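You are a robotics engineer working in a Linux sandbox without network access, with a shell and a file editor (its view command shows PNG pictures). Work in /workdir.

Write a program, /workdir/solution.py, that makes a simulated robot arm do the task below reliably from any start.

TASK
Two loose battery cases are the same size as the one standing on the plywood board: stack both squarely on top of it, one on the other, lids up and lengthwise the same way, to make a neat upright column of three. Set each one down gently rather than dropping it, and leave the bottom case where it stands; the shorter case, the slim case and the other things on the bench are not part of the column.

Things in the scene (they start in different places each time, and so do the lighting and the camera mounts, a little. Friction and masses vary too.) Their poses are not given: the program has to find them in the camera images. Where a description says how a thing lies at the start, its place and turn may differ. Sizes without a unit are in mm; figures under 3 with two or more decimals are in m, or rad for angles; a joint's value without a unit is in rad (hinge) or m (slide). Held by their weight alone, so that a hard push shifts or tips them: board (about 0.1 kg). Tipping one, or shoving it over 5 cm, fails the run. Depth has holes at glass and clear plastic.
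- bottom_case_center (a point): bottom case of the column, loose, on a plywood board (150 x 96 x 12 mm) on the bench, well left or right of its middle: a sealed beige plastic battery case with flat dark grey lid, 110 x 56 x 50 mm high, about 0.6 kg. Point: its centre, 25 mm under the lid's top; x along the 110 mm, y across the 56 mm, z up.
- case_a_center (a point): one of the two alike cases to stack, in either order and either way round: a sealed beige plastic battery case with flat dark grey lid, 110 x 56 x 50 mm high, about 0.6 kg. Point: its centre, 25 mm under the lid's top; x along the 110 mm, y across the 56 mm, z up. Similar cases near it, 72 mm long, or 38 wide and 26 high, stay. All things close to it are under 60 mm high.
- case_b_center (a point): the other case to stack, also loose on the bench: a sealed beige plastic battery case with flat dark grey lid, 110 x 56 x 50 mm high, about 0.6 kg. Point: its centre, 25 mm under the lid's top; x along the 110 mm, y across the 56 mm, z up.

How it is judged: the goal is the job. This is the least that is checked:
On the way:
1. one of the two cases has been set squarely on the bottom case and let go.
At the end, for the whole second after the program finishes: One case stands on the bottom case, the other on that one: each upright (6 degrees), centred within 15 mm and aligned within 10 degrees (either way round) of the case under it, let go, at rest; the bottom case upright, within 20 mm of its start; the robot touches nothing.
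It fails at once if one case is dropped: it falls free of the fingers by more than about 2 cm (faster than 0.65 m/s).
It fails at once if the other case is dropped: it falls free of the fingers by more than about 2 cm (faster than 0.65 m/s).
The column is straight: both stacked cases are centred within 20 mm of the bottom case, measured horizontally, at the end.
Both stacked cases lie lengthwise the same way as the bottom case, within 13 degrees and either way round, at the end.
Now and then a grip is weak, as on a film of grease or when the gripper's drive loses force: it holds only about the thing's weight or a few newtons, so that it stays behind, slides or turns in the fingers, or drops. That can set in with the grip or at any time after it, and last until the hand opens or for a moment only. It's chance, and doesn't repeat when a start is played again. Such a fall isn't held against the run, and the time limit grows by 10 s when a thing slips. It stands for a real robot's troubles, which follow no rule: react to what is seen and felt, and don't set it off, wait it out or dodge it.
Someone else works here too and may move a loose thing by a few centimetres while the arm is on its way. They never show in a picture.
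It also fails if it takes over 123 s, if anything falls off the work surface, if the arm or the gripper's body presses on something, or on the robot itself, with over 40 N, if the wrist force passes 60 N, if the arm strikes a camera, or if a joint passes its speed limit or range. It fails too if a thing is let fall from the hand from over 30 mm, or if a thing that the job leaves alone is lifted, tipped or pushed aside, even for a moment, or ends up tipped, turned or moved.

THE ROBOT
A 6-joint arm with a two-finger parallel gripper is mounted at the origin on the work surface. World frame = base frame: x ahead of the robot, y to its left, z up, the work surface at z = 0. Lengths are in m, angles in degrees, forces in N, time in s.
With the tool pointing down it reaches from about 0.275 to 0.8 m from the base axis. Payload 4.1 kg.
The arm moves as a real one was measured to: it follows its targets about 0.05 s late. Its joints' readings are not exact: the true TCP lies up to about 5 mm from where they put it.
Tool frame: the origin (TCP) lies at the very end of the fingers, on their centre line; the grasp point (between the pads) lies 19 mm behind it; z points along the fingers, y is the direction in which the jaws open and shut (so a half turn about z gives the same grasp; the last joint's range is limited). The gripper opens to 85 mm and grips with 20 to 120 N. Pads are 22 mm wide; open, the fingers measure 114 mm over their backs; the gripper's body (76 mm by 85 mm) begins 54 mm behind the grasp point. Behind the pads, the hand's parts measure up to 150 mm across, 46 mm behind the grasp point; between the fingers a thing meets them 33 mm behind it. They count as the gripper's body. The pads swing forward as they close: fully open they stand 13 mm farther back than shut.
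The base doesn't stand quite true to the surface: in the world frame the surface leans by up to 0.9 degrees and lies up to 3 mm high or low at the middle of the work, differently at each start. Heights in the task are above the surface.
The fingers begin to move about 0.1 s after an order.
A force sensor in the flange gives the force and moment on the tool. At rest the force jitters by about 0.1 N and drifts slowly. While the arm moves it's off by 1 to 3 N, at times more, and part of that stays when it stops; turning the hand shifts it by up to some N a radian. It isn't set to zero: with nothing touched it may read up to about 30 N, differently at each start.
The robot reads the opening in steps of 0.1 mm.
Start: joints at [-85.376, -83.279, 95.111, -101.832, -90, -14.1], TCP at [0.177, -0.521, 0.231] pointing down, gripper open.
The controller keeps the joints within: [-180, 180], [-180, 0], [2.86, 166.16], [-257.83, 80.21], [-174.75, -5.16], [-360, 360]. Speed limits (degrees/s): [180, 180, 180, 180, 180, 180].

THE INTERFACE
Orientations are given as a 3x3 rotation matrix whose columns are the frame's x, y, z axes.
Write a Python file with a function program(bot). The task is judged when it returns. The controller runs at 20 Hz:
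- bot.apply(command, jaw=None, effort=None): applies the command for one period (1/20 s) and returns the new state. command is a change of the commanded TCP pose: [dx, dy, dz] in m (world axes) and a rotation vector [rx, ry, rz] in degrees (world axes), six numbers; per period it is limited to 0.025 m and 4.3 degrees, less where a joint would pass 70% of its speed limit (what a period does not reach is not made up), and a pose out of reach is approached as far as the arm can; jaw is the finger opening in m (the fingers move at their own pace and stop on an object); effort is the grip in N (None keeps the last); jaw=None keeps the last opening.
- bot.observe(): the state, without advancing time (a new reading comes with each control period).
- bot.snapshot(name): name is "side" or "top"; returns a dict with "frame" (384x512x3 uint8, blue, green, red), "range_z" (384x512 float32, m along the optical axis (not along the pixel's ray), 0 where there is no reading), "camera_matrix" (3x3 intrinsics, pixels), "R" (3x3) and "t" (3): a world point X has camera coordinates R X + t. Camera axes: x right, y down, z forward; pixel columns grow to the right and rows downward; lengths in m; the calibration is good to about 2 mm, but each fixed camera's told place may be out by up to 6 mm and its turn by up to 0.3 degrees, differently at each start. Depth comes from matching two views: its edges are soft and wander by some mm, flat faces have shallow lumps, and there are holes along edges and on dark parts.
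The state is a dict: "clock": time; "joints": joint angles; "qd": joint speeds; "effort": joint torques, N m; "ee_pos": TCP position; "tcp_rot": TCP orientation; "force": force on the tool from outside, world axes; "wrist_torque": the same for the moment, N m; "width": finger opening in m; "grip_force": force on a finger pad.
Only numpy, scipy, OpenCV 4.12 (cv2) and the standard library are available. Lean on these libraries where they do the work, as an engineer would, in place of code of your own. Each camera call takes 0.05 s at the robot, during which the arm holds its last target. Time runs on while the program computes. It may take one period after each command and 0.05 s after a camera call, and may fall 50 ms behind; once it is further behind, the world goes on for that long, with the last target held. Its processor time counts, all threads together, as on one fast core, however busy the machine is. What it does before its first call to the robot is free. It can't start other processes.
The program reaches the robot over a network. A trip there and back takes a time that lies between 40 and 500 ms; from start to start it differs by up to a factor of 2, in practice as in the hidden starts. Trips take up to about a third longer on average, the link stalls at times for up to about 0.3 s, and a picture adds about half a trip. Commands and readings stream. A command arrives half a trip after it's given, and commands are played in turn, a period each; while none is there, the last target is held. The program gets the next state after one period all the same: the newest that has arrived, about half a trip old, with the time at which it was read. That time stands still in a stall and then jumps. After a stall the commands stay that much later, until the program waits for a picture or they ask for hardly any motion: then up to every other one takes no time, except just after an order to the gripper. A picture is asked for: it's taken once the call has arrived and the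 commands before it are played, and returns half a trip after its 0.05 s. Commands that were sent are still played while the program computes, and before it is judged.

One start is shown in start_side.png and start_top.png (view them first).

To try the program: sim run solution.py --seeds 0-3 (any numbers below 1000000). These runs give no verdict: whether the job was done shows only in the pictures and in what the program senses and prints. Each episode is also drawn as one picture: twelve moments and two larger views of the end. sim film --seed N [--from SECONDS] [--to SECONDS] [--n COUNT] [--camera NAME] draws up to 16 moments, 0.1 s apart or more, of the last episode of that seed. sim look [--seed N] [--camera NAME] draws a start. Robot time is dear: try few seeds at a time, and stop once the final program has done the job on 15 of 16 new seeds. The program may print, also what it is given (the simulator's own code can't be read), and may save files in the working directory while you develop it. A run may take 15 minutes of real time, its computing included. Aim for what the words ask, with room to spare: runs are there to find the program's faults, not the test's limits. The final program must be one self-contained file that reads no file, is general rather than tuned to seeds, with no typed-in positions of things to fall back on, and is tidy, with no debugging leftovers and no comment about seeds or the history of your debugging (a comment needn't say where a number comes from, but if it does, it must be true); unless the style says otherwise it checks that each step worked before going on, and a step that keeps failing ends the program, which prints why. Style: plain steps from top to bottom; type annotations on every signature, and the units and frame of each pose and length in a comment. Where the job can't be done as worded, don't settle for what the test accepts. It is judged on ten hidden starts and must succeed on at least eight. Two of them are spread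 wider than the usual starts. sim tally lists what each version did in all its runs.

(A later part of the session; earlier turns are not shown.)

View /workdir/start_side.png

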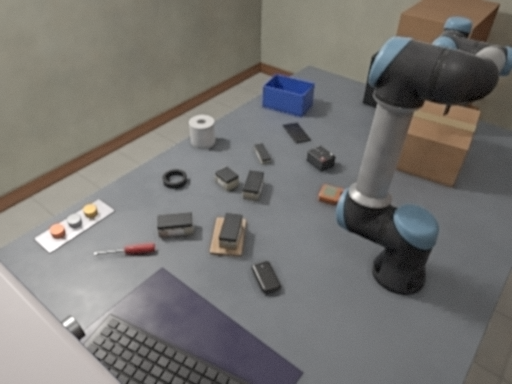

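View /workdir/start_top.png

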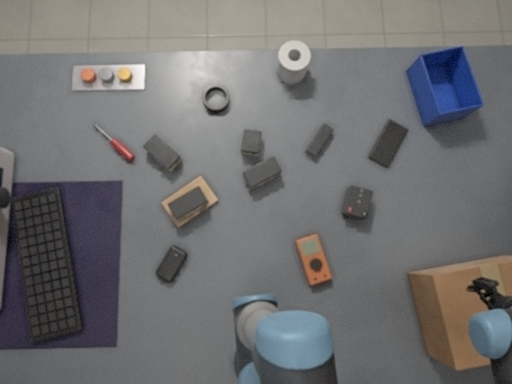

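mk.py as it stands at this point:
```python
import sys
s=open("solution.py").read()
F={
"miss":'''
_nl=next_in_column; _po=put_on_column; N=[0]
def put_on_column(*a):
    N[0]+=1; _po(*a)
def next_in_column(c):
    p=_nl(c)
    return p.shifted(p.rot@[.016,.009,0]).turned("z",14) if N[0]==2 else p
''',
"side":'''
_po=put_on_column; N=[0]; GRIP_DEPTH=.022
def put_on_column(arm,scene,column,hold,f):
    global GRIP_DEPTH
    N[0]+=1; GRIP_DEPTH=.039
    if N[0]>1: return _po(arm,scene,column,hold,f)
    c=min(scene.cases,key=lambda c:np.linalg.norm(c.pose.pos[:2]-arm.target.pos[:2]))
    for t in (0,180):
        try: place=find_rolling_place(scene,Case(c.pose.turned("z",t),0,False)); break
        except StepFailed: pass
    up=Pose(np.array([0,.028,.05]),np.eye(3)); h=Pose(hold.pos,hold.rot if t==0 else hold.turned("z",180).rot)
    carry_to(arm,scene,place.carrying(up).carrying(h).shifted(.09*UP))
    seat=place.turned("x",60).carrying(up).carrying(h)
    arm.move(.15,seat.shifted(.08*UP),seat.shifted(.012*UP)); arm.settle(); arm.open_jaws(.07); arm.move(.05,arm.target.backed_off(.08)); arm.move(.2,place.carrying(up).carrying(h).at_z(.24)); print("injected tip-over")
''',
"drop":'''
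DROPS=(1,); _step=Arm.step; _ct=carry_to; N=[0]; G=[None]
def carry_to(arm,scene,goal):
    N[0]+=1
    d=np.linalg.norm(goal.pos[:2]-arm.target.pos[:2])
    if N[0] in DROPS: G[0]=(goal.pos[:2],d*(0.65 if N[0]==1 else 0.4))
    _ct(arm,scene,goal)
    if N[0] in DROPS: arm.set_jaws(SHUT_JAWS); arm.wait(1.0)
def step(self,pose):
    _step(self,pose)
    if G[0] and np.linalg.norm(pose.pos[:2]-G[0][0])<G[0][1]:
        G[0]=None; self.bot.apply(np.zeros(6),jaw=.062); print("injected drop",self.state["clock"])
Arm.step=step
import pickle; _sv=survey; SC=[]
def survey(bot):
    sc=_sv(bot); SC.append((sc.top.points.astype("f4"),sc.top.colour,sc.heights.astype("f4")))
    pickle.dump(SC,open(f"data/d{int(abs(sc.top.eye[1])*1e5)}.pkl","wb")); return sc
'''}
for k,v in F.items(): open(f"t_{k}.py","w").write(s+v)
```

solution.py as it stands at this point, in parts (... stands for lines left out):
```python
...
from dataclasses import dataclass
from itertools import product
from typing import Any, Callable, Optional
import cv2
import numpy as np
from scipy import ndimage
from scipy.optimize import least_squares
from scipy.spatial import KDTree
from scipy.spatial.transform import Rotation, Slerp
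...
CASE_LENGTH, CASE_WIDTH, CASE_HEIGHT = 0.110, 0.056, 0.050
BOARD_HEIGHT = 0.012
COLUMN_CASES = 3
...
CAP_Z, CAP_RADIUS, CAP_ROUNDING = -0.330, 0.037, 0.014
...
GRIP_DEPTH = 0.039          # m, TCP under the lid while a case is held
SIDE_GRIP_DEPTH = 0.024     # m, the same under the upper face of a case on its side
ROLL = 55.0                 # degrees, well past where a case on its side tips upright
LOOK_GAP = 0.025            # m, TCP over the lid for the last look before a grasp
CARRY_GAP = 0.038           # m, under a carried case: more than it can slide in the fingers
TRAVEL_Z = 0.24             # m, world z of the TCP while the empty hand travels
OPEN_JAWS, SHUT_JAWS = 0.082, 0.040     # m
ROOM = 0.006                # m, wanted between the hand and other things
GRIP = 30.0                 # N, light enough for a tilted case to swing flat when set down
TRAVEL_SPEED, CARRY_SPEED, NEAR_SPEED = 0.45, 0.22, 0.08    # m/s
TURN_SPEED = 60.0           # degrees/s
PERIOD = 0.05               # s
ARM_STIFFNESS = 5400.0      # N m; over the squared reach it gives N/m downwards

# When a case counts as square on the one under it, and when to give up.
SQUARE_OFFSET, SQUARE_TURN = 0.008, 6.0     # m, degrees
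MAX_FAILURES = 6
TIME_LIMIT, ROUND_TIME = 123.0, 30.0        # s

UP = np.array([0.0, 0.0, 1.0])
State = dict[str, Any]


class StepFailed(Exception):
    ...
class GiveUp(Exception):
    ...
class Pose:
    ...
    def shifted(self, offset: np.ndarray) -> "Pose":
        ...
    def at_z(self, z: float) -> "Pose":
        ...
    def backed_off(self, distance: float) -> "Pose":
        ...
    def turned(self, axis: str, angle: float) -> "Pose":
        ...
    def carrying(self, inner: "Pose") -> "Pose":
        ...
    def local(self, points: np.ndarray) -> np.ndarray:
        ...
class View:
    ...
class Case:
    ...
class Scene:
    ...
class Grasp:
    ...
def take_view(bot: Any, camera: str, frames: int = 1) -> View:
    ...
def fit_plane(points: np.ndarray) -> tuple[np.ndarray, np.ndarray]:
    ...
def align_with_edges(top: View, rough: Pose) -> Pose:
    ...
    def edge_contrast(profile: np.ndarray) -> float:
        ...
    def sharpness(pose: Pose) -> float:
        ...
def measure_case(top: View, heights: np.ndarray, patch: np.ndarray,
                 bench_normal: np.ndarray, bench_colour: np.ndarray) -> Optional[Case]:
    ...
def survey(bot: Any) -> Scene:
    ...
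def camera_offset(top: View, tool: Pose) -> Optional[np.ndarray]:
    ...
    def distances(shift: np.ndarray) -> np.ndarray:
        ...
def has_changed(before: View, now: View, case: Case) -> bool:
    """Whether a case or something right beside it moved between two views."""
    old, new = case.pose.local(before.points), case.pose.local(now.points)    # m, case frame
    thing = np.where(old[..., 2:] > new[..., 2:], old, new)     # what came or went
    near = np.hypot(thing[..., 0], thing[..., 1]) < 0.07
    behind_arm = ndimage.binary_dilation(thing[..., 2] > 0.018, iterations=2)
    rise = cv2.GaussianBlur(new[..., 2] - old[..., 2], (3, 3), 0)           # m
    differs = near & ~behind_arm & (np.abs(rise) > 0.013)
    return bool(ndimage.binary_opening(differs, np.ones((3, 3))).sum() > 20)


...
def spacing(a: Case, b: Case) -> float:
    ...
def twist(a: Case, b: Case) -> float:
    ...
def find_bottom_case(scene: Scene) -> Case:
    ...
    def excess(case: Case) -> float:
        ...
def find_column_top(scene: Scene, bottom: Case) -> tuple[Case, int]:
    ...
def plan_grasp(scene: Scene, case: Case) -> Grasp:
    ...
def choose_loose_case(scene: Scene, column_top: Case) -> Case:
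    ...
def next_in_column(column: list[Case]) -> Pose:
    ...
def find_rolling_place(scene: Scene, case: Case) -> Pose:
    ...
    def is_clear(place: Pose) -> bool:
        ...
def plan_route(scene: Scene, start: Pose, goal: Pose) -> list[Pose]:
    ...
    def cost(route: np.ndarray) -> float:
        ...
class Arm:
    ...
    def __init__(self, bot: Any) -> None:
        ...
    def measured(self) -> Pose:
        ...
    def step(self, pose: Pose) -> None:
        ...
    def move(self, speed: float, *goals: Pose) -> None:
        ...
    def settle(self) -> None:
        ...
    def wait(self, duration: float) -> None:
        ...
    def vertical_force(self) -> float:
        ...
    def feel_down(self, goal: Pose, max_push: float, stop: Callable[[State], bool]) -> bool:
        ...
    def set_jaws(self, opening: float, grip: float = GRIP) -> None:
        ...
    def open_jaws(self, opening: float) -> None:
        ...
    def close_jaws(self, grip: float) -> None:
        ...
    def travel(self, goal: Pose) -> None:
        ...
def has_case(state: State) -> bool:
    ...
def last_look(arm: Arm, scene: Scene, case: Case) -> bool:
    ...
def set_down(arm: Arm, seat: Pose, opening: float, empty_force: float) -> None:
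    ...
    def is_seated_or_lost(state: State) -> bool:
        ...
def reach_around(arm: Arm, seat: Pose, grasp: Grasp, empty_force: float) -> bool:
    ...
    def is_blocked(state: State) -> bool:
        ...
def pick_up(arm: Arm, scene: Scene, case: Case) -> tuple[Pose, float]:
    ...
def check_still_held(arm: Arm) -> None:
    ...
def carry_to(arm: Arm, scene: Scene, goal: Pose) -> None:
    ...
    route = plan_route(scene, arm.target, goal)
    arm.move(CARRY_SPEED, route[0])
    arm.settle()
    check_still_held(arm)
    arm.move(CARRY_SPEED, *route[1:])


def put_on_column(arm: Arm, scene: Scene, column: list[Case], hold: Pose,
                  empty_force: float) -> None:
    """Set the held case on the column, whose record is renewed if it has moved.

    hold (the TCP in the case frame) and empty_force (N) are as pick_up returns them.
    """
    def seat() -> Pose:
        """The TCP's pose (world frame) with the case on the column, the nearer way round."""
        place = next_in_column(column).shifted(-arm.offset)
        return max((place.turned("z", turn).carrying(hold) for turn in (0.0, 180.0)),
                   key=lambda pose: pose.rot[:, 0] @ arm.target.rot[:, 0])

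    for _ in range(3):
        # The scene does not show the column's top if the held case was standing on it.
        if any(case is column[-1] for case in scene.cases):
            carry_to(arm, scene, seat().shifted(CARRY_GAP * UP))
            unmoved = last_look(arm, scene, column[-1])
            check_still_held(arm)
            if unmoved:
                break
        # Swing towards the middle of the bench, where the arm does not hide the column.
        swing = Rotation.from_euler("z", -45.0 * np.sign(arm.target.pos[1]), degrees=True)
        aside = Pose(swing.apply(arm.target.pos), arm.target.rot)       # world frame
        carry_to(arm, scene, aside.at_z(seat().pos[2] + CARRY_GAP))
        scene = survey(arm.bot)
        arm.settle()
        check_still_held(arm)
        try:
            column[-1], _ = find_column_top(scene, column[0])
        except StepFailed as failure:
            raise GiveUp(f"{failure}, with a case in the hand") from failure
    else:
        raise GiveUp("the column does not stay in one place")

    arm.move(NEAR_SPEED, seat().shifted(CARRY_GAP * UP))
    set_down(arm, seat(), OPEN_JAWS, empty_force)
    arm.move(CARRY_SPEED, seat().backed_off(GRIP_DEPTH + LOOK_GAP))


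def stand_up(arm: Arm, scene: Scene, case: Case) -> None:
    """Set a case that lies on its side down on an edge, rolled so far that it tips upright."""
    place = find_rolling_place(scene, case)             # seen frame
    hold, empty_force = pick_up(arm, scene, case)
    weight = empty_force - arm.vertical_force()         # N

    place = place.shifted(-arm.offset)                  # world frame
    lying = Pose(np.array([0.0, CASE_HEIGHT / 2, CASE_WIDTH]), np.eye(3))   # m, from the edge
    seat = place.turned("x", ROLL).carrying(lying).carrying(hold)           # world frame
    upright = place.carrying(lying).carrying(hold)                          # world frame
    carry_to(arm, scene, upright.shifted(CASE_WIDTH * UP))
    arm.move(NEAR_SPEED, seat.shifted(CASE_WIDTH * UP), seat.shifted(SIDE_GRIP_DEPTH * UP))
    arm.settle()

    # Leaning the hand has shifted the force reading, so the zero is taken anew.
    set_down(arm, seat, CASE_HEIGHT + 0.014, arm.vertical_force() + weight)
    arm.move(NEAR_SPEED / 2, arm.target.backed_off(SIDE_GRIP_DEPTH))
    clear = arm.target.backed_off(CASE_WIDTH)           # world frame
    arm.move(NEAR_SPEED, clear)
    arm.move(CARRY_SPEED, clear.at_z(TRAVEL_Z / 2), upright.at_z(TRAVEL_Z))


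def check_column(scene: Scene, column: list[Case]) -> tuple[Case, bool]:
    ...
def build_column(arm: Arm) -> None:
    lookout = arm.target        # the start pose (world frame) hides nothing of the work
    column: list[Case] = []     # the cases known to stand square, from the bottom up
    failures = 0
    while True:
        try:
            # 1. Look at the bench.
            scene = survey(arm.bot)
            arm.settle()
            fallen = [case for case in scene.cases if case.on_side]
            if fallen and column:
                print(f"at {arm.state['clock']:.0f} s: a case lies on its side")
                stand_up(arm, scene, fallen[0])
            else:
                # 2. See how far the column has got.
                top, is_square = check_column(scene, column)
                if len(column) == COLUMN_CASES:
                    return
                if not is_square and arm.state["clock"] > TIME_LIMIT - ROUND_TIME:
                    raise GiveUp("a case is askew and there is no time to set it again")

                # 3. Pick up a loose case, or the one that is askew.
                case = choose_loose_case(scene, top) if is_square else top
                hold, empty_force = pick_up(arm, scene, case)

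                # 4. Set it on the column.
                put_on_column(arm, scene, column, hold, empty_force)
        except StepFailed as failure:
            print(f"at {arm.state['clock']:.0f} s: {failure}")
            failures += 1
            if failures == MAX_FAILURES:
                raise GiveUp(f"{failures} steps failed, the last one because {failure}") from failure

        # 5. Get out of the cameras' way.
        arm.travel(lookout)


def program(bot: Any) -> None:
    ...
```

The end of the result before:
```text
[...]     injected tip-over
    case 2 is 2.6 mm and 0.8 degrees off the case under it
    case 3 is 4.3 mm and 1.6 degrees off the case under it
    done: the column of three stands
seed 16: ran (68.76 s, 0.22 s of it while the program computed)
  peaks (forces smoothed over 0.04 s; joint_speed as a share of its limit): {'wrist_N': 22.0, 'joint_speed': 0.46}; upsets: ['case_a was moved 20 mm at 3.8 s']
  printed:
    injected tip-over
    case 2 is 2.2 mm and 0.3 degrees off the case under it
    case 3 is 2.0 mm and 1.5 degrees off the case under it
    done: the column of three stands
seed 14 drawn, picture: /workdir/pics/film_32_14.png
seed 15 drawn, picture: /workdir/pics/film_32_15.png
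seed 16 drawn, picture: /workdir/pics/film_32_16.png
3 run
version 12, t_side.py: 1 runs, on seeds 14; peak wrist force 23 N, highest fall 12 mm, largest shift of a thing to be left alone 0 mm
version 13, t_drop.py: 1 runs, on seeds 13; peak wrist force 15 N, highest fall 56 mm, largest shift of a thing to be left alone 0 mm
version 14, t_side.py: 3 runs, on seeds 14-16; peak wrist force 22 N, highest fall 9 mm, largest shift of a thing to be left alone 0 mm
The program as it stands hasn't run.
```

```bash
cd /workdir; sed -i 's/arm.settle(); arm.open_jaws(.07);/arm.settle(); set_down(arm,seat,.066,arm.vertical_force()+6);/; s/turned("x",60)/turned("x",58)/' mk.py; python3 mk.py; sim run t_side.py --seeds 15-17; sim run t_miss.py --seeds 18; sim tally | tail -3
```

```text
seed 15: ran (109.06 s, 0.32 s of it while the program computed)
  peaks (forces smoothed over 0.04 s; joint_speed as a share of its limit): {'wrist_N': 23.34, 'joint_speed': 0.5}
  printed:
    injected tip-over
    at 26 s: a case lies on its side
    case 2 is 1.3 mm and 0.6 degrees off the case under it
    case 3 is 0.4 mm and 1.9 degrees off the case under it
    done: the column of three stands
seed 16: ran (95.64 s, 0.31 s of it while the program computed)
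  peaks (forces smoothed over 0.04 s; joint_speed as a share of its limit): {'wrist_N': 22.43, 'joint_speed': 0.46}; upsets: ['case_a was moved 20 mm at 3.8 s']
  printed:
    injected tip-over
    at 25 s: a case lies on its side
    case 2 is 2.0 mm and 0.4 degrees off the case under it
    case 3 is 2.8 mm and 1.4 degrees off the case under it
    done: the column of three stands
seed 17: ran (109.41 s, 0.33 s of it while the program computed)
  peaks (forces smoothed over 0.04 s; joint_speed as a share of its limit): {'wrist_N': 20.83, 'joint_speed': 0.52}
  printed:
    injected tip-over
    at 29 s: a case lies on its side
    case 2 is 2.6 mm and 0.2 degrees off the case under it
    case 3 is 2.8 mm and 1.0 degrees off the case under it
    done: the column of three stands
seed 15 drawn, picture: /workdir/pics/film_35_15.png
seed 16 drawn, picture: /workdir/pics/film_35_16.png
seed 17 drawn, picture: /workdir/pics/film_35_17.png
3 run
seed 18: stopped at 123.01 s: out of time (123.01 s, 0.18 s of it while the program computed)
  peaks (forces smoothed over 0.04 s; joint_speed as a share of its limit): {'wrist_N': 24.01, 'joint_speed': 0.48}; upsets: ['case_a was moved 35 mm at 4.6 s']
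  printed:
    at 6 s: the case or its neighbour was moved
    case 2 is 1.1 mm and 0.2 degrees off the case under it
    case 3 is 16.6 mm and 13.5 degrees off the case under it
    at 86 s: the case or its neighbour was moved
    case 3 is 17.0 mm and 13.7 degrees off the case under it
seed 18 drawn, picture: /workdir/pics/film_36_18.png
1 run
version 15, t_side.py: 3 runs, on seeds 15-17; peak wrist force 23 N, highest fall 3 mm, largest shift of a thing to be left alone 0 mm
version 16, t_miss.py: 1 runs, on seeds 18; peak wrist force 24 N, highest fall 0 mm, largest shift of a thing to be left alone 0 mm
The program as it stands hasn't run.
```

```bash
cd /workdir; python3 - <<'E'
s=open("solution.py").read()
def between(a,b,new):
    global s
    i=s.index(a); j=s.index(b,i); s=s[:i]+new+s[j:]
def rep(a,b):
    global s
    assert s.count(a)==1,a
    s=s.replace(a,b)
between("def put_on_column(","def stand_up(",'''def column_seat(arm: Arm, column: list[Case], hold: Pose) -> Pose:
    """The TCP's pose (world frame) with the held case on the column, the nearer way round.

    hold is the TCP's pose in the case frame.
    """
    place = next_in_column(column).shifted(-arm.offset)
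    return max((place.turned("z", turn).carrying(hold) for turn in (0.0, 180.0)),
               key=lambda pose: pose.rot[:, 0] @ arm.target.rot[:, 0])


def bring_over_column(arm: Arm, scene: Scene, column: list[Case], hold: Pose) -> None:
    """Carry the held case over the column, whose record is renewed if it has moved.

    hold is the TCP's pose in the case frame.
    """
    for _ in range(3):
        carry_to(arm, scene, column_seat(arm, column, hold).shifted(CARRY_GAP * UP))
        unmoved = last_look(arm, scene, column[-1])
        check_still_held(arm)
        if unmoved:
            return
        # Swing towards the middle of the bench, where the arm does not hide the column.
        print(f"at {arm.state['clock']:.0f} s: the column may have been moved")
        swing = Rotation.from_euler("z", -45.0 * np.sign(arm.target.pos[1]), degrees=True)
        carry_to(arm, scene, Pose(swing.apply(arm.target.pos), arm.target.rot))
        scene = survey(arm.bot)
        arm.settle()
        check_still_held(arm)
        try:
            column[-1], _ = find_column_top(scene, column[0])
        except StepFailed as failure:
            raise GiveUp(f"{failure}, with a case in the hand") from failure
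    raise GiveUp("the column does not stay in one place")


def put_on_column(arm: Arm, column: list[Case], hold: Pose, empty_force: float) -> None:
    """Line the held case up with the column under it, set it down and withdraw.

    hold (the TCP in the case frame) and empty_force (N) are as pick_up returns them.
    """
    seat = column_seat(arm, column, hold)               # world frame
    arm.move(NEAR_SPEED, seat.at_z(arm.target.pos[2]))
    set_down(arm, seat, OPEN_JAWS, empty_force)
    arm.move(CARRY_SPEED, seat.backed_off(GRIP_DEPTH + LOOK_GAP))


''')
rep('''                # 4. Set it on the column.
                put_on_column(arm, scene, column, hold, empty_force)''','''                # 4. Set it on the column.
                if is_square:
                    bring_over_column(arm, scene, column, hold)
                put_on_column(arm, column, hold, empty_force)''')
rep("TIME_LIMIT, ROUND_TIME = 123.0, 30.0        # s","TIME_LIMIT, RESET_TIME = 123.0, 28.0        # s: for the job, for setting a case again")
rep("TIME_LIMIT - ROUND_TIME","TIME_LIMIT - RESET_TIME")
open("solution.py","w").write(s)
m=open("mk.py").read()
m=m.replace('''\'\'\',
"side"''','''import pickle; _hc=has_changed; HC=[]
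def has_changed(a,b,c):
    r=_hc(a,b,c); HC.append((c.pose.local(a.points).astype("f4"),c.pose.local(b.points).astype("f4"),c.height,r)); return r
_pr=program
def program(bot):
    _pr(bot); pickle.dump(HC,open(f"data/hc{int(abs(HC[0][0][0,0,0])*1e5)}.pkl","wb"))
\'\'\',
"side"''',1)
open("mk.py","w").write(m)
E
python3 mk.py; sim run t_miss.py --seeds 18-19
cat > an11.py <<'E'
import numpy as np,pickle,glob,cv2
from scipy import ndimage as N
ims=[]
for f in glob.glob("data/hc*"):
  for i,(old,new,h,r) in enumerate(pickle.load(open(f,"rb"))):
    thing=np.where(old[...,2:]>new[...,2:],old,new); near=np.hypot(thing[...,0],thing[...,1])<.07; o=[]
    for clip,dil in ((9,2),(.05,2),(.05,3),(.04,3)):
        b=N.binary_dilation(thing[...,2]>.018,iterations=dil)
        d=near&~b&(abs(cv2.GaussianBlur(np.maximum(new[...,2],-clip)-np.maximum(old[...,2],-clip),(3,3),0))>.013)
        o.append((int(N.binary_opening(d,np.ones((3,3))).sum()),int(d.sum())))
    print(["top","side"][i%2],round(h*1e3),r,o)
E
python3 an11.py
```

```text
seed 18: ran (92.31 s, 0.25 s of it while the program computed)
  peaks (forces smoothed over 0.04 s; joint_speed as a share of its limit): {'wrist_N': 23.57, 'joint_speed': 0.48}; upsets: ['case_a was moved 35 mm at 4.6 s']
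  printed:
    at 6 s: the case or its neighbour was moved
    case 2 is 1.2 mm and 0.4 degrees off the case under it
    case 3 is 18.3 mm and 13.7 degrees off the case under it
    case 3 is 2.3 mm and 0.1 degrees off the case under it
    done: the column of three stands
seed 19: ran (84.24 s, 0.13 s of it while the program computed)
  peaks (forces smoothed over 0.04 s; joint_speed as a share of its limit): {'wrist_N': 21.61, 'joint_speed': 0.49}
  printed:
    case 2 is 2.2 mm and 0.7 degrees off the case under it
    case 3 is 20.3 mm and 13.6 degrees off the case under it
    case 3 is 2.3 mm and 0.1 degrees off the case under it
    done: the column of three stands
seed 18 drawn, picture: /workdir/pics/film_38_18.png
seed 19 drawn, picture: /workdir/pics/film_38_19.png
2 run
top 49 True [(91, 104), (91, 104), (74, 80), (63, 69)]
side 49 True [(421, 442), (418, 439), (400, 419), (350, 368)]
top 50 False [(0, 0), (0, 0), (0, 0), (0, 0)]
side 50 False [(0, 2), (0, 2), (0, 2), (0, 1)]
top 61 False [(0, 3), (0, 3), (0, 0), (0, 0)]
side 61 False [(0, 15), (0, 12), (0, 12), (0, 4)]
top 50 False [(0, 2), (0, 2), (0, 0), (0, 0)]
side 50 False [(0, 1), (0, 1), (0, 1), (0, 1)]
top 112 False [(0, 0), (0, 0), (0, 0), (0, 0)]
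side 112 False [(18, 46), (0, 3), (0, 3), (0, 0)]
top 161 False [(0, 4), (0, 4), (0, 0), (0, 0)]
side 161 False [(9, 55), (0, 11), (0, 11), (0, 5)]
top 50 False [(0, 0), (0, 0), (0, 0), (0, 0)]
side 50 False [(0, 8), (0, 8), (0, 8), (0, 8)]
top 62 False [(0, 4), (0, 1), (0, 0), (0, 0)]
side 62 False [(0, 14), (0, 14), (0, 12), (0, 10)]
top 49 False [(0, 0), (0, 0), (0, 0), (0, 0)]
side 49 False [(0, 2), (0, 2), (0, 2), (0, 2)]
top 112 False [(0, 10), (0, 0), (0, 0), (0, 0)]
side 112 False [(12, 48), (0, 21), (0, 21), (0, 16)]
top 162 False [(0, 20), (0, 0), (0, 0), (0, 0)]
side 162 False [(14, 52), (0, 9), (0, 6), (0, 5)]
```

```bash
cd /workdir; python3 - <<'E'
s=open("solution.py").read()
a="    rise = cv2.GaussianBlur(new[..., 2] - old[..., 2], (3, 3), 0)           # m\n"
assert a in s
s=s.replace(a,'''    # Deeper steps are cut off, or the wander of a tall column's edges would count.
    old_z, new_z = np.maximum([old[..., 2], new[..., 2]], -CASE_HEIGHT)     # m
    rise = cv2.GaussianBlur(new_z - old_z, (3, 3), 0)                       # m
''')
open("solution.py","w").write(s)
E
cat solution.py | head -400
```

```bash
cd /workdir; sleep 1; tail -n +401 solution.py; awk 'length>100' solution.py
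```

```text
"""Stack the two loose battery cases on the one that stands on the board.

Each round: look at the bench, pick a case up, set it down by feel, look again.
What the cameras show then decides the next round, so a case that slipped, was
moved or sits askew is picked up again, and one that fell over is stood up.

Lengths are in m, angles in degrees, forces in N, times in s. Frames:
  world  the robot's base frame, as its joints report it
  seen   the world frame as a camera reports it, which is some mm out
  case   origin at the centre of a case's upper face, x along, y across, z up;
         on a case that lies on its side, y points towards the lid
  tool   origin at the TCP, y along the jaws' travel, z along the fingers
A "height" is measured from the bench's surface.
"""
from dataclasses import dataclass
from itertools import product
from typing import Any, Callable, Optional

import cv2
import numpy as np
from scipy import ndimage
from scipy.optimize import least_squares
from scipy.spatial import KDTree
from scipy.spatial.transform import Rotation, Slerp

# The things, m.
CASE_LENGTH, CASE_WIDTH, CASE_HEIGHT = 0.110, 0.056, 0.050
BOARD_HEIGHT = 0.012
COLUMN_CASES = 3

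# The round cap on the last wrist joint, m, tool frame: it lies on the z axis.
CAP_Z, CAP_RADIUS, CAP_ROUNDING = -0.330, 0.037, 0.014

# Handling.
GRIP_DEPTH = 0.039          # m, TCP under the lid while a case is held
SIDE_GRIP_DEPTH = 0.024     # m, the same under the upper face of a case on its side
ROLL = 55.0                 # degrees, well past where a case on its side tips upright
LOOK_GAP = 0.025            # m, TCP over the lid for the last look before a grasp
CARRY_GAP = 0.038           # m, under a carried case: more than it can slide in the fingers
TRAVEL_Z = 0.24             # m, world z of the TCP while the empty hand travels
OPEN_JAWS, SHUT_JAWS = 0.082, 0.040     # m
ROOM = 0.006                # m, wanted between the hand and other things
GRIP = 30.0                 # N, light enough for a tilted case to swing flat when set down
TRAVEL_SPEED, CARRY_SPEED, NEAR_SPEED = 0.45, 0.22, 0.08    # m/s
TURN_SPEED = 60.0           # degrees/s
PERIOD = 0.05               # s
ARM_STIFFNESS = 5400.0      # N m; over the squared reach it gives N/m downwards

# When a case counts as square on the one under it, and when to give up.
SQUARE_OFFSET, SQUARE_TURN = 0.008, 6.0     # m, degrees
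MAX_FAILURES = 6
TIME_LIMIT, RESET_TIME = 123.0, 28.0        # s: for the job, for setting a case again

UP = np.array([0.0, 0.0, 1.0])
State = dict[str, Any]


class StepFailed(Exception):
    """A step did not work, the hand is empty, and the round can be tried again."""


class GiveUp(Exception):
    """The job cannot be finished."""


@dataclass
class Pose:
    pos: np.ndarray         # m
    rot: np.ndarray         # 3x3, columns are the frame's axes

    def shifted(self, offset: np.ndarray) -> "Pose":
        """This pose moved by offset (m, in the frame the pose is given in)."""
        return Pose(self.pos + offset, self.rot)

    def at_z(self, z: float) -> "Pose":
        """This pose moved up or down to z (m, in the frame the pose is given in)."""
        return self.shifted(UP * (z - self.pos[2]))

    def backed_off(self, distance: float) -> "Pose":
        """This tool pose drawn back along the fingers by distance (m)."""
        return self.shifted(-distance * self.rot[:, 2])

    def turned(self, axis: str, angle: float) -> "Pose":
        """This pose turned by angle (degrees) about one of its own axes."""
        return Pose(self.pos, self.rot @ Rotation.from_euler(axis, angle, degrees=True).as_matrix())

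    def carrying(self, inner: "Pose") -> "Pose":
        """A pose given in this pose's own frame, in the frame this pose is given in."""
        return Pose(self.pos + self.rot @ inner.pos, self.rot @ inner.rot)

    def local(self, points: np.ndarray) -> np.ndarray:
        """Points (m, in the frame the pose is given in) in the pose's own frame."""
        return (points - self.pos) @ self.rot


@dataclass
class View:
    points: np.ndarray      # rows x columns x 3, m, seen frame
    colour: np.ndarray      # rows x columns x 3, blue, green, red
    eye: np.ndarray         # the camera's centre, m, seen frame
    projection: np.ndarray  # 3x3, from a ray in the seen frame to its homogeneous pixel


@dataclass
class Case:
    pose: Pose              # the case frame in the top camera's seen frame
    height: float           # m, of the upper face's centre
    on_side: bool


@dataclass
class Scene:
    top: View
    side: View
    heights: np.ndarray     # m, for each pixel of the top view
    cases: list[Case]       # the full-size cases, upright or on their side


@dataclass
class Grasp:
    tcp: Pose               # m, case frame
    opening: float          # m, of the jaws on the way in and out
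    clearance: float        # m, from the hand to the nearest other thing


# ---------------------------------------------------------------- seeing

def take_view(bot: Any, camera: str, frames: int = 1) -> View:
    """Average some depth pictures, fill their holes and turn them into points."""
    shots = [bot.snapshot(camera) for _ in range(frames)]
    readings = sum((shot["range_z"] > 0).astype(int) for shot in shots)
    depth = sum(shot["range_z"] for shot in shots) / np.maximum(readings, 1)    # m
    nearest = ndimage.distance_transform_edt(
        readings == 0, return_distances=False, return_indices=True)
    depth = depth[tuple(nearest)]
    colour = np.mean([shot["frame"] for shot in shots], axis=0, dtype=np.float32)
    projection = shots[0]["camera_matrix"] @ shots[0]["R"]
    eye = -shots[0]["R"].T @ shots[0]["t"]
    rows, columns = np.indices(depth.shape)
    rays = np.dstack([columns, rows, np.ones_like(rows)]) @ np.linalg.inv(projection).T
    return View(eye + rays * depth[..., None], colour, eye, projection)


def fit_plane(points: np.ndarray) -> tuple[np.ndarray, np.ndarray]:
    """A point (m) on the plane that most points (m) lie on, and its upward normal."""
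    inliers = points
    for tolerance in (0.016, 0.008, 0.005, 0.005):      # m
        centre = inliers.mean(axis=0)
        normal = np.linalg.eigh(np.cov(inliers.T))[1][:, 0]
        inliers = points[np.abs((points - centre) @ normal) < tolerance]
    return centre, normal * np.sign(normal[2])


def align_with_edges(top: View, rough: Pose) -> Pose:
    """Turn a case's pose (seen frame) to fit its edges in the colour picture.

    The depth picture's edges wander, which leaves the turn some degrees out.
    """
    pitch = 0.0005          # m per sample of the flattened picture
    slack = 10              # samples by which an edge may be out of place
    half_x, half_y = (round(side / 2 / pitch) + 2 * slack for side in (CASE_LENGTH, CASE_WIDTH))

    def edge_contrast(profile: np.ndarray) -> float:
        """The sum of the steepest colour changes at both ends of a line over the face."""
        change = np.linalg.norm(ndimage.gaussian_filter1d(profile, 2.0, axis=0, order=1), axis=1)
        return change[slack:3 * slack].max() + change[-3 * slack:-slack].max()

    def sharpness(pose: Pose) -> float:
        """How well the edges run along the axes of pose (seen frame)."""
        steps = pose.rot[:, :2] * pitch                 # m per sample, seen frame
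        corner = pose.pos - steps @ [half_x, half_y]    # m, seen frame
        to_pixel = top.projection @ np.column_stack([steps, corner - top.eye])
        flat = cv2.warpPerspective(top.colour, to_pixel, (2 * half_x + 1, 2 * half_y + 1),
                                   flags=cv2.INTER_LINEAR | cv2.WARP_INVERSE_MAP)
        inner = slice(3 * slack, -3 * slack)
        return (edge_contrast(flat[inner].mean(axis=0))
                + 2 * edge_contrast(flat[:, inner].mean(axis=1)))

    return max((rough.turned("z", turn) for turn in np.arange(-7.0, 7.1, 0.5)), key=sharpness)


def measure_case(top: View, heights: np.ndarray, patch: np.ndarray,
                 bench_normal: np.ndarray, bench_colour: np.ndarray) -> Optional[Case]:
    """The full-size case whose upper face holds this flat patch of pixels, if it is one."""
    centre, normal = fit_plane(top.points[patch])       # m, seen frame
    if normal @ bench_normal > np.cos(np.radians(7.0)):     # level, within the noise
        normal = bench_normal

    # Grow the patch to the outline of the thing's top slice, and find where the
    # outline's rays cross the middle of that slice.
    thickness = 0.015       # m
    above = (top.points - centre) @ normal
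    outline = ndimage.binary_dilation(patch, iterations=6, mask=np.abs(above) < thickness)
    rays = top.points[outline] - top.eye
    reach = ((centre - top.eye) @ normal - thickness / 2) / (rays @ normal)
    face = top.eye + rays * reach[:, None]              # m, seen frame

    # A filled rectangle's variance along a side is that side squared over 12.
    variances, axes = np.linalg.eigh(np.cov(face.T))
    width, length = np.sqrt(12 * variances[1:])         # m
    if abs(length - CASE_LENGTH) > 0.012 or not CASE_HEIGHT - 0.006 < width < CASE_WIDTH + 0.009:
        return None
    rot = np.column_stack([axes[:, 2], np.cross(normal, axes[:, 2]), normal])
    pose = align_with_edges(top, Pose(face.mean(axis=0) + normal * thickness / 2, rot))
    overhang = np.abs(pose.local(face)[:, :2]) - np.array([length, width]) / 2      # m
    if np.mean(overhang.max(axis=1) > 0.003) > 0.05:    # not a rectangle
        return None

    # The lid is grey, the underside beige, and a side is beige with the lid's dark rim.
    colours = top.colour[patch] / bench_colour
    blue, _, red = np.median(colours, axis=0)
    brightness = colours.mean(axis=1)
    dark, bright = np.percentile(brightness, [5, 90])
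    is_beige = bool(red > 1.12 * blue and bright > 0.95)
    if is_beige and bright < 1.3 * dark:
        return None
    if is_beige and np.cov(pose.local(top.points[patch])[:, 1], brightness)[0, 1] > 0:
        pose = pose.turned("z", 180.0)
    return Case(pose, float(np.median(heights[patch])), on_side=is_beige)


def survey(bot: Any) -> Scene:
    """Find the bench, and on it every full-size case that the arm does not hide."""
    top, side = take_view(bot, "top", frames=2), take_view(bot, "side")
    x, y, z = np.moveaxis(top.points, -1, 0)            # m, seen frame
    in_reach = (x > 0.1) & (np.hypot(x, y) > 0.22) & (np.hypot(x, y) < 0.9)
    origin, normal = fit_plane(top.points[in_reach & (np.abs(z) < 0.02)][::5])
    heights = (top.points - origin) @ normal            # m
    colour = np.median(top.colour[in_reach & (np.abs(heights) < 0.004)][::5], axis=0)

    slope = np.hypot(*np.gradient(cv2.GaussianBlur(heights, (0, 0), 1.0)))      # m/pixel
    flat = (slope < 0.003) & (heights > 0.038) & (heights < 0.19)
    labels, _ = ndimage.label(ndimage.binary_opening(flat, iterations=2))
    sizes = np.bincount(labels.ravel())                 # pixels
    sizes[labels[~in_reach]] = 0                        # only whole patches count
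    found = [measure_case(top, heights, labels == label, normal, colour)
             for label in np.flatnonzero((sizes > 150) & (sizes < 1500))]
    return Scene(top, side, heights, [case for case in found if case is not None])


def camera_offset(top: View, tool: Pose) -> Optional[np.ndarray]:
    """Seen minus world position (m) of the wrist's cap, None if it does not show.

    tool is the TCP's pose in the world frame when the picture was taken.
    """
    points = tool.local(top.points.reshape(-1, 3)) - CAP_Z * UP     # m, from the cap's top
    points = points[(np.hypot(points[:, 0], points[:, 1]) < 0.05) & (np.abs(points[:, 2]) < 0.03)]
    if len(points) < 500:
        return None
    points = points[points[:, 2] < np.percentile(points[:, 2], 20) + 0.016]

    def distances(shift: np.ndarray) -> np.ndarray:
        """From the points to the cap, m, if it is moved by shift (m, tool frame)."""
        x, y, z = (points - shift).T
        outward, upward = np.hypot(x, y) - CAP_RADIUS + CAP_ROUNDING, CAP_ROUNDING - z
        outside = np.hypot(np.maximum(outward, 0), np.maximum(upward, 0))
        return outside + np.minimum(np.maximum(outward, upward), 0) - CAP_ROUNDING

    fit = least_squares(distances, np.median(points, axis=0), loss="soft_l1", f_scale=0.001)
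    if np.median(np.abs(fit.fun)) > 0.002 or np.linalg.norm(fit.x) > 0.02:
        return None
    return tool.rot @ fit.x


def has_changed(before: View, now: View, case: Case) -> bool:
    """Whether a case or something right beside it moved between two views."""
    old, new = case.pose.local(before.points), case.pose.local(now.points)    # m, case frame
    thing = np.where(old[..., 2:] > new[..., 2:], old, new)     # what came or went
    near = np.hypot(thing[..., 0], thing[..., 1]) < 0.07
    behind_arm = ndimage.binary_dilation(thing[..., 2] > 0.018, iterations=2)
    # Deeper steps are cut off, or the wander of a tall column's edges would count.
    old_z, new_z = np.maximum([old[..., 2], new[..., 2]], -CASE_HEIGHT)     # m
    rise = cv2.GaussianBlur(new_z - old_z, (3, 3), 0)                       # m
    differs = near & ~behind_arm & (np.abs(rise) > 0.013)
    return bool(ndimage.binary_opening(differs, np.ones((3, 3))).sum() > 20)


# ---------------------------------------------------------------- deciding

def spacing(a: Case, b: Case) -> float:
    """The distance (m) between two lids' centres, measured along the bench."""
    return float(np.linalg.norm(b.pose.local(a.pose.pos)[:2]))


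def twist(a: Case, b: Case) -> float:
    """The angle (degrees) between two cases' long sides, either way round."""
    return float(np.degrees(np.arccos(min(1.0, abs(a.pose.rot[:, 0] @ b.pose.rot[:, 0])))))


def find_bottom_case(scene: Scene) -> Case:
    """The case that stands one board's thickness above the bench."""
    def excess(case: Case) -> float:
        return abs(case.height - CASE_HEIGHT - BOARD_HEIGHT)        # m

    on_board = [case for case in scene.cases if excess(case) < 0.005 and not case.on_side]
    if not on_board:
        raise StepFailed("no case shows on the board")
    return min(on_board, key=excess)


def find_column_top(scene: Scene, bottom: Case) -> tuple[Case, int]:
    """The uppermost case where the bottom case was last seen, and its level (bottom: 0)."""
    there = [case for case in scene.cases
             if spacing(case, bottom) < 0.09 and case.height > bottom.height - 0.005]
    if not there:
        raise StepFailed("the column's top does not show")
    top = min(there, key=lambda case: spacing(case, bottom))
    return top, round((top.height - bottom.height) / CASE_HEIGHT)


def plan_grasp(scene: Scene, case: Case) -> Grasp:
    """The most central, widest grasp across the case that leaves the hand room."""
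    depth = SIDE_GRIP_DEPTH if case.on_side else GRIP_DEPTH             # m
    tips_z = 0.007 - depth                              # m, case frame, with the jaws open
    points = case.pose.local(scene.top.points[scene.heights < 0.2])     # m, case frame
    points = points[(np.abs(points[:, :2]).max(axis=1) < 0.13) & (points[:, 2] > tips_z)]

    # The case's own points lie on it or, smeared by its edges, on rays that graze it.
    eye = case.pose.local(scene.top.eye)
    on_face = eye + (points - eye) * (eye[2] / (eye[2] - points[:, 2]))[:, None]
    half_size = np.array([CASE_LENGTH, CASE_WIDTH]) / 2 + 0.008         # m
    own = ((np.abs(points[:, :2]) < half_size).all(axis=1)
           | (np.abs(on_face[:, :2]) < half_size).all(axis=1))
    x, y, z = points[~own].T

    grasps = []
    for along in (0.0, 0.008, -0.008, 0.016, -0.016, 0.025, -0.025, 0.035, -0.035):     # m
        for opening in (OPEN_JAWS, 0.076, 0.070):                                       # m
            # Behind the TCP the hand's outline widens to the knuckles and the body.
            half_x = np.interp(z + depth, [0.045, 0.073], [0.013, 0.040])               # m
            half_y = np.interp(z + depth, [0.040, 0.065], [opening / 2 + 0.015, 0.075])
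            gaps = np.sort(np.maximum(np.abs(x - along) - half_x, np.abs(y) - half_y))
            tcp = Pose(np.array([along, 0.0, -depth]), np.diag([1.0, -1.0, -1.0]))
            # The nearest few points may be noise.
            grasps.append(Grasp(tcp, opening, gaps[3] if len(gaps) > 3 else np.inf))
    roomy = [grasp for grasp in grasps if grasp.clearance > ROOM]
    return roomy[0] if roomy else max(grasps, key=lambda grasp: grasp.clearance)


def choose_loose_case(scene: Scene, column_top: Case) -> Case:
    """The loose case to take next: the one with more room, else the nearer one."""
    loose = [case for case in scene.cases if case is not column_top]
    if not loose:
        raise StepFailed("no loose full-size case shows with its lid up")
    return max(loose, key=lambda case: (min(plan_grasp(scene, case).clearance, ROOM),
                                        -spacing(case, column_top)))


def next_in_column(column: list[Case]) -> Pose:
    """The pose (seen frame) that the next case should have: on the column's mean axis."""
    top = column[-1].pose
    poses = [case.pose for case in column if spacing(case, column[-1]) < 1.5 * SQUARE_OFFSET]
    x, y, _ = np.mean([top.local(pose.pos) for pose in poses], axis=0)  # m, top case's frame
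    long_sides = np.array([pose.rot[:, 0] @ top.rot for pose in poses])
    turn = np.degrees(np.arctan(long_sides[:, 1] / long_sides[:, 0]).mean())
    return top.carrying(Pose(np.array([x, y, CASE_HEIGHT]), np.eye(3))).turned("z", turn)


def find_rolling_place(scene: Scene, case: Case) -> Pose:
    """Clear bench for standing up a case that lies on its side.

    Returns a pose (seen frame) on the bench, x along the edge that the case will
    tip over. The hand leans towards its -y, which is never towards the base.
    """
    heights = cv2.medianBlur(scene.heights.astype(np.float32), 3)[::2, ::2]         # m
    points = scene.top.points[::2, ::2]                                             # m
    is_thing = ((heights > 0.006) & (heights < 0.2) & (np.abs(points[..., 1]) < 0.6)
                & (np.linalg.norm(case.pose.local(points)[..., :2], axis=-1) > 0.075))
    things, thing_heights, bench = points[is_thing], heights[is_thing], points[np.abs(heights) < 0.003]

    def is_clear(place: Pose) -> bool:
        """Whether nothing is under the case and the knuckles, nor anything tall behind them."""
        x, y, _ = place.local(things).T                 # m
        allowed = np.interp(-y, [0.16, 0.17, 0.30], [0.0, 0.04, 0.13])              # m of height
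        return not np.any((np.abs(x) < 0.075) & (y < 0.065) & (y > -0.3) & (thing_heights > allowed))

    places = []
    for reach, bearing, lean in product((0.38, 0.42, 0.46, 0.50, 0.54, 0.58), range(-39, 40, 3),
                                        (0, 45, 90, 135, 180)):     # m, degrees, degrees
        outward = Rotation.from_euler("z", bearing, degrees=True).as_matrix()
        place = Pose(reach * outward[:, 0], outward).turned("z", lean)
        if place.rot[:, 1] @ case.pose.rot[:, 1] > 0:   # the wrist turns by 90 degrees at most
            places.append(place)
    places.sort(key=lambda place: np.linalg.norm(place.pos - case.pose.pos))
    place = next(filter(is_clear, places), None)
    if place is None:
        raise StepFailed("there is no room to stand the fallen case up")
    return place.at_z(np.median(bench[np.linalg.norm(bench - place.pos, axis=1) < 0.05, 2]))


def plan_route(scene: Scene, start: Pose, goal: Pose) -> list[Pose]:
    """TCP poses (world frame) that carry a case low and, where it can, over bare bench."""
    things = scene.top.points[(scene.heights > 0.015) & (scene.heights < 0.2)][::3]     # m
    tree = KDTree(things[:, :2])
    shares = np.linspace(0.0, 1.0, 25)
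    chord = (goal.pos - start.pos)[:2]                  # m
    routes = [start.pos[:2] + np.outer(shares, chord)
              + np.outer(bow * 4 * shares * (1 - shares), [-chord[1], chord[0]])
              for bow in np.linspace(-0.45, 0.45, 13)]  # m, world x and y
```

```text
    def cost(route: np.ndarray) -> float:
        """The route's length (m), weighted up over things and near the ends of the reach."""
        over_things = tree.query(route[1:])[0] < 0.055
        reach = np.linalg.norm(route[1:], axis=1)
        strained = (reach < 0.36) | (reach > 0.74)
        strides = np.linalg.norm(np.diff(route, axis=0), axis=1)
        return float(strides @ (1 + 4 * over_things + 50 * strained))

    route = min(routes, key=cost)
    # Clear whatever is near, and in any event a loose case that was put in the way.
    tallest = [things[near, 2].max(initial=CASE_HEIGHT) for near in tree.query_ball_point(route, 0.11)]
    tcp_z = np.array(tallest) + CARRY_GAP + CASE_HEIGHT - GRIP_DEPTH        # m
    rots = Slerp([0.0, 1.0], Rotation.from_matrix([start.rot, goal.rot]))(shares).as_matrix()
    return [Pose(np.r_[xy, z], rot) for xy, z, rot in zip(route, tcp_z, rots)] + [goal]


# ---------------------------------------------------------------- moving

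class Arm:
    """Streams commands and keeps track of the commanded TCP pose (world frame)."""

    def __init__(self, bot: Any) -> None:
        self.bot = bot
        self.state: State = bot.observe()
        self.target = self.measured()
        self.offset = np.zeros(3)       # m, seen minus world, for the top camera

    def measured(self) -> Pose:
        """The TCP's pose in the world frame at the latest reading."""
        return Pose(self.state["ee_pos"].copy(), self.state["tcp_rot"].copy())

    def step(self, pose: Pose) -> None:
        """Command a TCP pose (world frame) for one period."""
        turn = Rotation.from_matrix(pose.rot @ self.target.rot.T).as_rotvec(degrees=True)
        self.state = self.bot.apply(np.r_[pose.pos - self.target.pos, turn])
        self.target = pose

    def move(self, speed: float, *goals: Pose) -> None:
        """Send a move through the goals (world frame) at speed (m/s).

        The path arcs around the base and its corners are rounded. The arm may
        still be moving on return.
        """
        start = self.target
        # Each row: radius m, bearing rad, z m, rotation vector from the start in rad.
        rows = np.array([[np.hypot(*pose.pos[:2]), np.arctan2(pose.pos[1], pose.pos[0]), pose.pos[2],
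                          *Rotation.from_matrix(pose.rot @ start.rot.T).as_rotvec()]
                         for pose in (start, *goals)])
        legs = np.diff(rows, axis=0)
        outer_radii = np.maximum(rows[:-1, 0], rows[1:, 0])
        lengths = np.linalg.norm([legs[:, 0], legs[:, 1] * outer_radii, legs[:, 2]], axis=0)    # m
        turns = np.degrees(np.linalg.norm(legs[:, 3:], axis=1))
        times = np.r_[0.0, np.cumsum(np.maximum(lengths / speed, turns / TURN_SPEED))]          # s
        ticks = np.arange(0.0, times[-1] + 2 * PERIOD, PERIOD)
        path = np.column_stack([np.interp(ticks, times, values) for values in rows.T])
        ramp = 3 + 2 * round(speed / 0.14)              # periods to get up to speed
        path = np.pad(path, [(ramp // 2, ramp // 2), (0, 0)], mode="edge")
        for radius, bearing, z, *turned in ndimage.uniform_filter1d(path, ramp, 0, mode="nearest")[1:]:
            self.step(Pose(np.array([radius * np.cos(bearing), radius * np.sin(bearing), z]),
                           Rotation.from_rotvec(turned).as_matrix() @ start.rot))

    def settle(self) -> None:
        """Wait until the readings show the arm at rest at its commanded pose."""
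        goal = self.target
        for _ in range(2):
            for _ in range(60):
                self.step(goal)
                now = self.measured()
                if (np.linalg.norm(now.pos - goal.pos) < 0.002
                        and np.abs(now.rot - goal.rot).max() < 0.015
                        and np.abs(self.state["qd"]).max() < 0.5):
                    return
            # The controller drops what a period does not reach: send the rest again.
            self.target = self.measured()
            self.move(NEAR_SPEED, goal)
        raise GiveUp("the arm does not reach the pose it was sent to")

    def wait(self, duration: float) -> None:
        """Hold still until the readings have advanced by duration (s)."""
        end = self.state["clock"] + duration
        while self.state["clock"] < end:
            self.step(self.target)

    def vertical_force(self) -> float:
        """The mean reading (N, world z, not zeroed) over a few periods at rest."""
        readings = []
        for _ in range(4):
            self.step(self.target)
            readings.append(self.state["force"][2])
        return float(np.mean(readings))

    def feel_down(self, goal: Pose, max_push: float, stop: Callable[[State], bool]) -> bool:
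        """Feel the way straight down to goal (world frame); True if cut short.

        It ends early when stop says so or the arm is held up. The readings come
        late, so the command never leads them by more than the arm gives way under
        max_push (N).
        """
        start = self.target
        distance = np.linalg.norm(goal.pos - start.pos)     # m, like all below along the way
        way = (goal.pos - start.pos) / distance
        lead = max_push * (start.pos[0] ** 2 + start.pos[1] ** 2) / ARM_STIFFNESS
        commanded, waiting = 0.0, 0
        while commanded < distance:
            reached = (self.state["ee_pos"] - start.pos) @ way
            if stop(self.state) or waiting > 40:
                self.step(start.shifted(reached * way))
                return True
            stride = np.clip(reached + lead - commanded, 0.0, lead / 7)
            waiting = waiting + 1 if stride < lead / 100 else 0
            commanded = min(commanded + stride, distance)
            self.step(start.shifted(commanded * way))
        return False

    def set_jaws(self, opening: float, grip: float = GRIP) -> None:
        """Order a finger opening (m) and a grip (N), without waiting."""
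        self.state = self.bot.apply(np.zeros(6), jaw=opening, effort=grip)

    def open_jaws(self, opening: float) -> None:
        """Open the fingers to opening (m) and wait for it."""
        self.set_jaws(opening)
        for _ in range(60):
            self.step(self.target)
            if self.state["width"] > opening - 0.003:
                return
        raise GiveUp("the fingers do not open")

    def close_jaws(self, grip: float) -> None:
        """Close the fingers with grip (N) and wait until they have stopped."""
        self.set_jaws(SHUT_JAWS, grip)
        for _ in range(40):
            self.step(self.target)
            if self.state["width"] < CASE_WIDTH + 0.002:
                break
        self.wait(0.25)

    def travel(self, goal: Pose) -> None:
        """Take the empty hand up, over everything and down to goal (world frame)."""
        self.move(TRAVEL_SPEED, self.target.at_z(max(TRAVEL_Z, self.target.pos[2])),
                  goal.at_z(max(TRAVEL_Z, goal.pos[2])), goal)


def has_case(state: State) -> bool:
    """Whether something keeps the closed fingers apart."""
    return state["width"] > SHUT_JAWS + 0.006


# ---------------------------------------------------------------- the steps

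def last_look(arm: Arm, scene: Scene, case: Case) -> bool:
    """Renew the camera offset from above a case; True if the case is as surveyed."""
    top, side = take_view(arm.bot, "top"), take_view(arm.bot, "side")
    arm.settle()
    offset = camera_offset(top, arm.measured())
    if offset is not None:
        arm.offset = offset
    return not (has_changed(scene.top, top, case) | has_changed(scene.side, side, case))


def set_down(arm: Arm, seat: Pose, opening: float, empty_force: float) -> None:
    """Lower the held case until it is borne, then open the fingers to opening (m).

    seat is the TCP's pose (world frame) expected at touchdown and empty_force the
    vertical force (N) read with an empty hand. The whole way is felt, because the
    case may have slid or turned in the fingers.
    """
    def is_seated_or_lost(state: State) -> bool:
        return state["force"][2] > empty_force + 8.0 or not has_case(state)

    touched = (arm.feel_down(seat.shifted(0.004 * UP), 48.0, is_seated_or_lost)
               or arm.feel_down(seat.shifted(-0.008 * UP), 26.0, is_seated_or_lost))
    arm.wait(0.2 if touched else 0.8)
    if not touched and has_case(arm.state) and arm.vertical_force() < empty_force - 3.0:
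        raise GiveUp("nothing bears the case where it was to be set down")
    arm.open_jaws(opening)


def reach_around(arm: Arm, seat: Pose, grasp: Grasp, empty_force: float) -> bool:
    """Lower the open fingers to the TCP pose seat (world frame); False if they meet something.

    empty_force is the vertical force (N) read with an empty hand.
    """
    def is_blocked(state: State) -> bool:
        return state["force"][2] > empty_force + 7.0

    setback = np.interp(grasp.opening, [CASE_WIDTH, 0.085], [0.005, 0.013])     # m, of the tips
    tips_at_face = seat.backed_off(-grasp.tcp.pos[2] - setback)                 # world frame
    arm.move(NEAR_SPEED, tips_at_face.backed_off(0.004))
    arm.settle()
    if arm.feel_down(tips_at_face.backed_off(-0.009), 42.0, is_blocked):
        return False
    arm.move(NEAR_SPEED / 2, seat)
    return True


def pick_up(arm: Arm, scene: Scene, case: Case) -> tuple[Pose, float]:
    """Lift a case off whatever it stands on.

    Returns the TCP's pose in the case frame and the vertical force (N) read with
    an empty hand.
    """
    grasp = plan_grasp(scene, case)
    if grasp.clearance < 0.0:
        raise StepFailed("there is no room for the fingers beside the case")
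    is_near_way_round = case.pose.rot[:, 0] @ arm.target.rot[:, 0] > 0
    hold = grasp.tcp if is_near_way_round else grasp.tcp.turned("z", 180.0)     # case frame
    hover = Pose(np.array([hold.pos[0], 0.0, LOOK_GAP]), hold.rot)              # case frame

    # Hover over the case, make sure that it is still there and reach around it.
    arm.set_jaws(grasp.opening)
    arm.travel(case.pose.shifted(-arm.offset).carrying(hover))
    if not last_look(arm, scene, case):
        raise StepFailed("the case or its neighbour was moved")
    where = case.pose.shifted(-arm.offset)              # world frame
    seat = where.carrying(hold)                         # world frame
    empty_force = arm.vertical_force()
    if not reach_around(arm, seat, grasp, empty_force):
        arm.move(NEAR_SPEED, where.carrying(hover))
        raise StepFailed("the fingers met something on the way down")

    # Grip (harder off centre), lift a little and check that the weight came along.
    for _ in range(2):
        arm.close_jaws(GRIP + 1500.0 * abs(hold.pos[0]))
        if abs(arm.state["width"] - (CASE_HEIGHT if case.on_side else CASE_WIDTH)) > 0.003:
            arm.open_jaws(grasp.opening)
            break
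        arm.move(NEAR_SPEED, seat.shifted(0.010 * UP))
        arm.settle()
        weight = empty_force - arm.vertical_force()     # N
        if weight > 3.5 and has_case(arm.state):
            return hold, empty_force
        print(f"at {arm.state['clock']:.0f} s: the case stayed behind as the hand rose")
        set_down(arm, seat, grasp.opening, empty_force)
        arm.move(NEAR_SPEED, seat)
    arm.move(NEAR_SPEED, where.carrying(hover))
    raise StepFailed("the fingers did not get hold of the case")


def check_still_held(arm: Arm) -> None:
    if not has_case(arm.state):
        raise StepFailed("the case slipped out of the fingers")


def carry_to(arm: Arm, scene: Scene, goal: Pose) -> None:
    """Raise the held case, check that it came along and carry it to goal (TCP, world frame)."""
    route = plan_route(scene, arm.target, goal)
    arm.move(CARRY_SPEED, route[0])
    arm.settle()
    check_still_held(arm)
    arm.move(CARRY_SPEED, *route[1:])


def column_seat(arm: Arm, column: list[Case], hold: Pose) -> Pose:
    """The TCP's pose (world frame) with the held case on the column, the nearer way round.

    hold is the TCP's pose in the case frame.
    """
    place = next_in_column(column).shifted(-arm.offset)
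    return max((place.turned("z", turn).carrying(hold) for turn in (0.0, 180.0)),
               key=lambda pose: pose.rot[:, 0] @ arm.target.rot[:, 0])


def bring_over_column(arm: Arm, scene: Scene, column: list[Case], hold: Pose) -> None:
    """Carry the held case over the column, whose record is renewed if it has moved.

    hold is the TCP's pose in the case frame.
    """
    for _ in range(3):
        carry_to(arm, scene, column_seat(arm, column, hold).shifted(CARRY_GAP * UP))
        unmoved = last_look(arm, scene, column[-1])
        check_still_held(arm)
        if unmoved:
            return
        # Swing towards the middle of the bench, where the arm does not hide the column.
        print(f"at {arm.state['clock']:.0f} s: the column may have been moved")
        swing = Rotation.from_euler("z", -45.0 * np.sign(arm.target.pos[1]), degrees=True)
        carry_to(arm, scene, Pose(swing.apply(arm.target.pos), arm.target.rot))
        scene = survey(arm.bot)
        arm.settle()
        check_still_held(arm)
        try:
            column[-1], _ = find_column_top(scene, column[0])
        except StepFailed as failure:
            raise GiveUp(f"{failure}, with a case in the hand") from failure
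    raise GiveUp("the column does not stay in one place")


def put_on_column(arm: Arm, column: list[Case], hold: Pose, empty_force: float) -> None:
    """Line the held case up with the column under it, set it down and withdraw.

    hold (the TCP in the case frame) and empty_force (N) are as pick_up returns them.
    """
    seat = column_seat(arm, column, hold)               # world frame
    arm.move(NEAR_SPEED, seat.at_z(arm.target.pos[2]))
    set_down(arm, seat, OPEN_JAWS, empty_force)
    arm.move(CARRY_SPEED, seat.backed_off(GRIP_DEPTH + LOOK_GAP))


def stand_up(arm: Arm, scene: Scene, case: Case) -> None:
    """Set a case that lies on its side down on an edge, rolled so far that it tips upright."""
    place = find_rolling_place(scene, case)             # seen frame
    hold, empty_force = pick_up(arm, scene, case)
    weight = empty_force - arm.vertical_force()         # N

    place = place.shifted(-arm.offset)                  # world frame
    lying = Pose(np.array([0.0, CASE_HEIGHT / 2, CASE_WIDTH]), np.eye(3))   # m, from the edge
    seat = place.turned("x", ROLL).carrying(lying).carrying(hold)           # world frame
    upright = place.carrying(lying).carrying(hold)                          # world frame
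    carry_to(arm, scene, upright.shifted(CASE_WIDTH * UP))
    arm.move(NEAR_SPEED, seat.shifted(CASE_WIDTH * UP), seat.shifted(SIDE_GRIP_DEPTH * UP))
    arm.settle()

    # Leaning the hand has shifted the force reading, so the zero is taken anew.
    set_down(arm, seat, CASE_HEIGHT + 0.014, arm.vertical_force() + weight)
    arm.move(NEAR_SPEED / 2, arm.target.backed_off(SIDE_GRIP_DEPTH))
    clear = arm.target.backed_off(CASE_WIDTH)           # world frame
    arm.move(NEAR_SPEED, clear)
    arm.move(CARRY_SPEED, clear.at_z(TRAVEL_Z / 2), upright.at_z(TRAVEL_Z))


def check_column(scene: Scene, column: list[Case]) -> tuple[Case, bool]:
    """The column's top case and whether it is square; if so, it is entered in column."""
    top, level = find_column_top(scene, column[0] if column else find_bottom_case(scene))
    if column and level == len(column):
        offset, turn = spacing(top, column[-1]), twist(top, column[-1])     # m, degrees
        print(f"case {level + 1} is {1000 * offset:.1f} mm and {turn:.1f} degrees "
              "off the case under it")
        if offset > SQUARE_OFFSET or turn > SQUARE_TURN:
            return top, False
    column[level:] = [top]
    return top, True


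def build_column(arm: Arm) -> None:
    lookout = arm.target        # the start pose (world frame) hides nothing of the work
    column: list[Case] = []     # the cases known to stand square, from the bottom up
    failures = 0
    while True:
        try:
            # 1. Look at the bench.
            scene = survey(arm.bot)
            arm.settle()
            fallen = [case for case in scene.cases if case.on_side]
            if fallen and column:
                print(f"at {arm.state['clock']:.0f} s: a case lies on its side")
                stand_up(arm, scene, fallen[0])
            else:
                # 2. See how far the column has got.
                top, is_square = check_column(scene, column)
                if len(column) == COLUMN_CASES:
                    return
                if not is_square and arm.state["clock"] > TIME_LIMIT - RESET_TIME:
                    raise GiveUp("a case is askew and there is no time to set it again")

                # 3. Pick up a loose case, or the one that is askew.
                case = choose_loose_case(scene, top) if is_square else top
                hold, empty_force = pick_up(arm, scene, case)

                # 4. Set it on the column.
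                if is_square:
                    bring_over_column(arm, scene, column, hold)
                put_on_column(arm, column, hold, empty_force)
        except StepFailed as failure:
            print(f"at {arm.state['clock']:.0f} s: {failure}")
            failures += 1
            if failures == MAX_FAILURES:
                raise GiveUp(f"{failures} steps failed, the last one because {failure}") from failure

        # 5. Get out of the cameras' way.
        arm.travel(lookout)


def program(bot: Any) -> None:
    try:
        build_column(Arm(bot))
        print("done: the column of three stands")
    except GiveUp as reason:
        print(f"stopped: {reason}")
    things, thing_heights, bench = points[is_thing], heights[is_thing], points[np.abs(heights) < 0.003]
        return not np.any((np.abs(x) < 0.075) & (y < 0.065) & (y > -0.3) & (thing_heights > allowed))
    tallest = [things[near, 2].max(initial=CASE_HEIGHT) for near in tree.query_ball_point(route, 0.11)]
        rows = np.array([[np.hypot(*pose.pos[:2]), np.arctan2(pose.pos[1], pose.pos[0]), pose.pos[2],
        for radius, bearing, z, *turned in ndimage.uniform_filter1d(path, ramp, 0, mode="nearest")[1:]:
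                raise GiveUp(f"{failures} steps failed, the last one because {failure}") from failure
```

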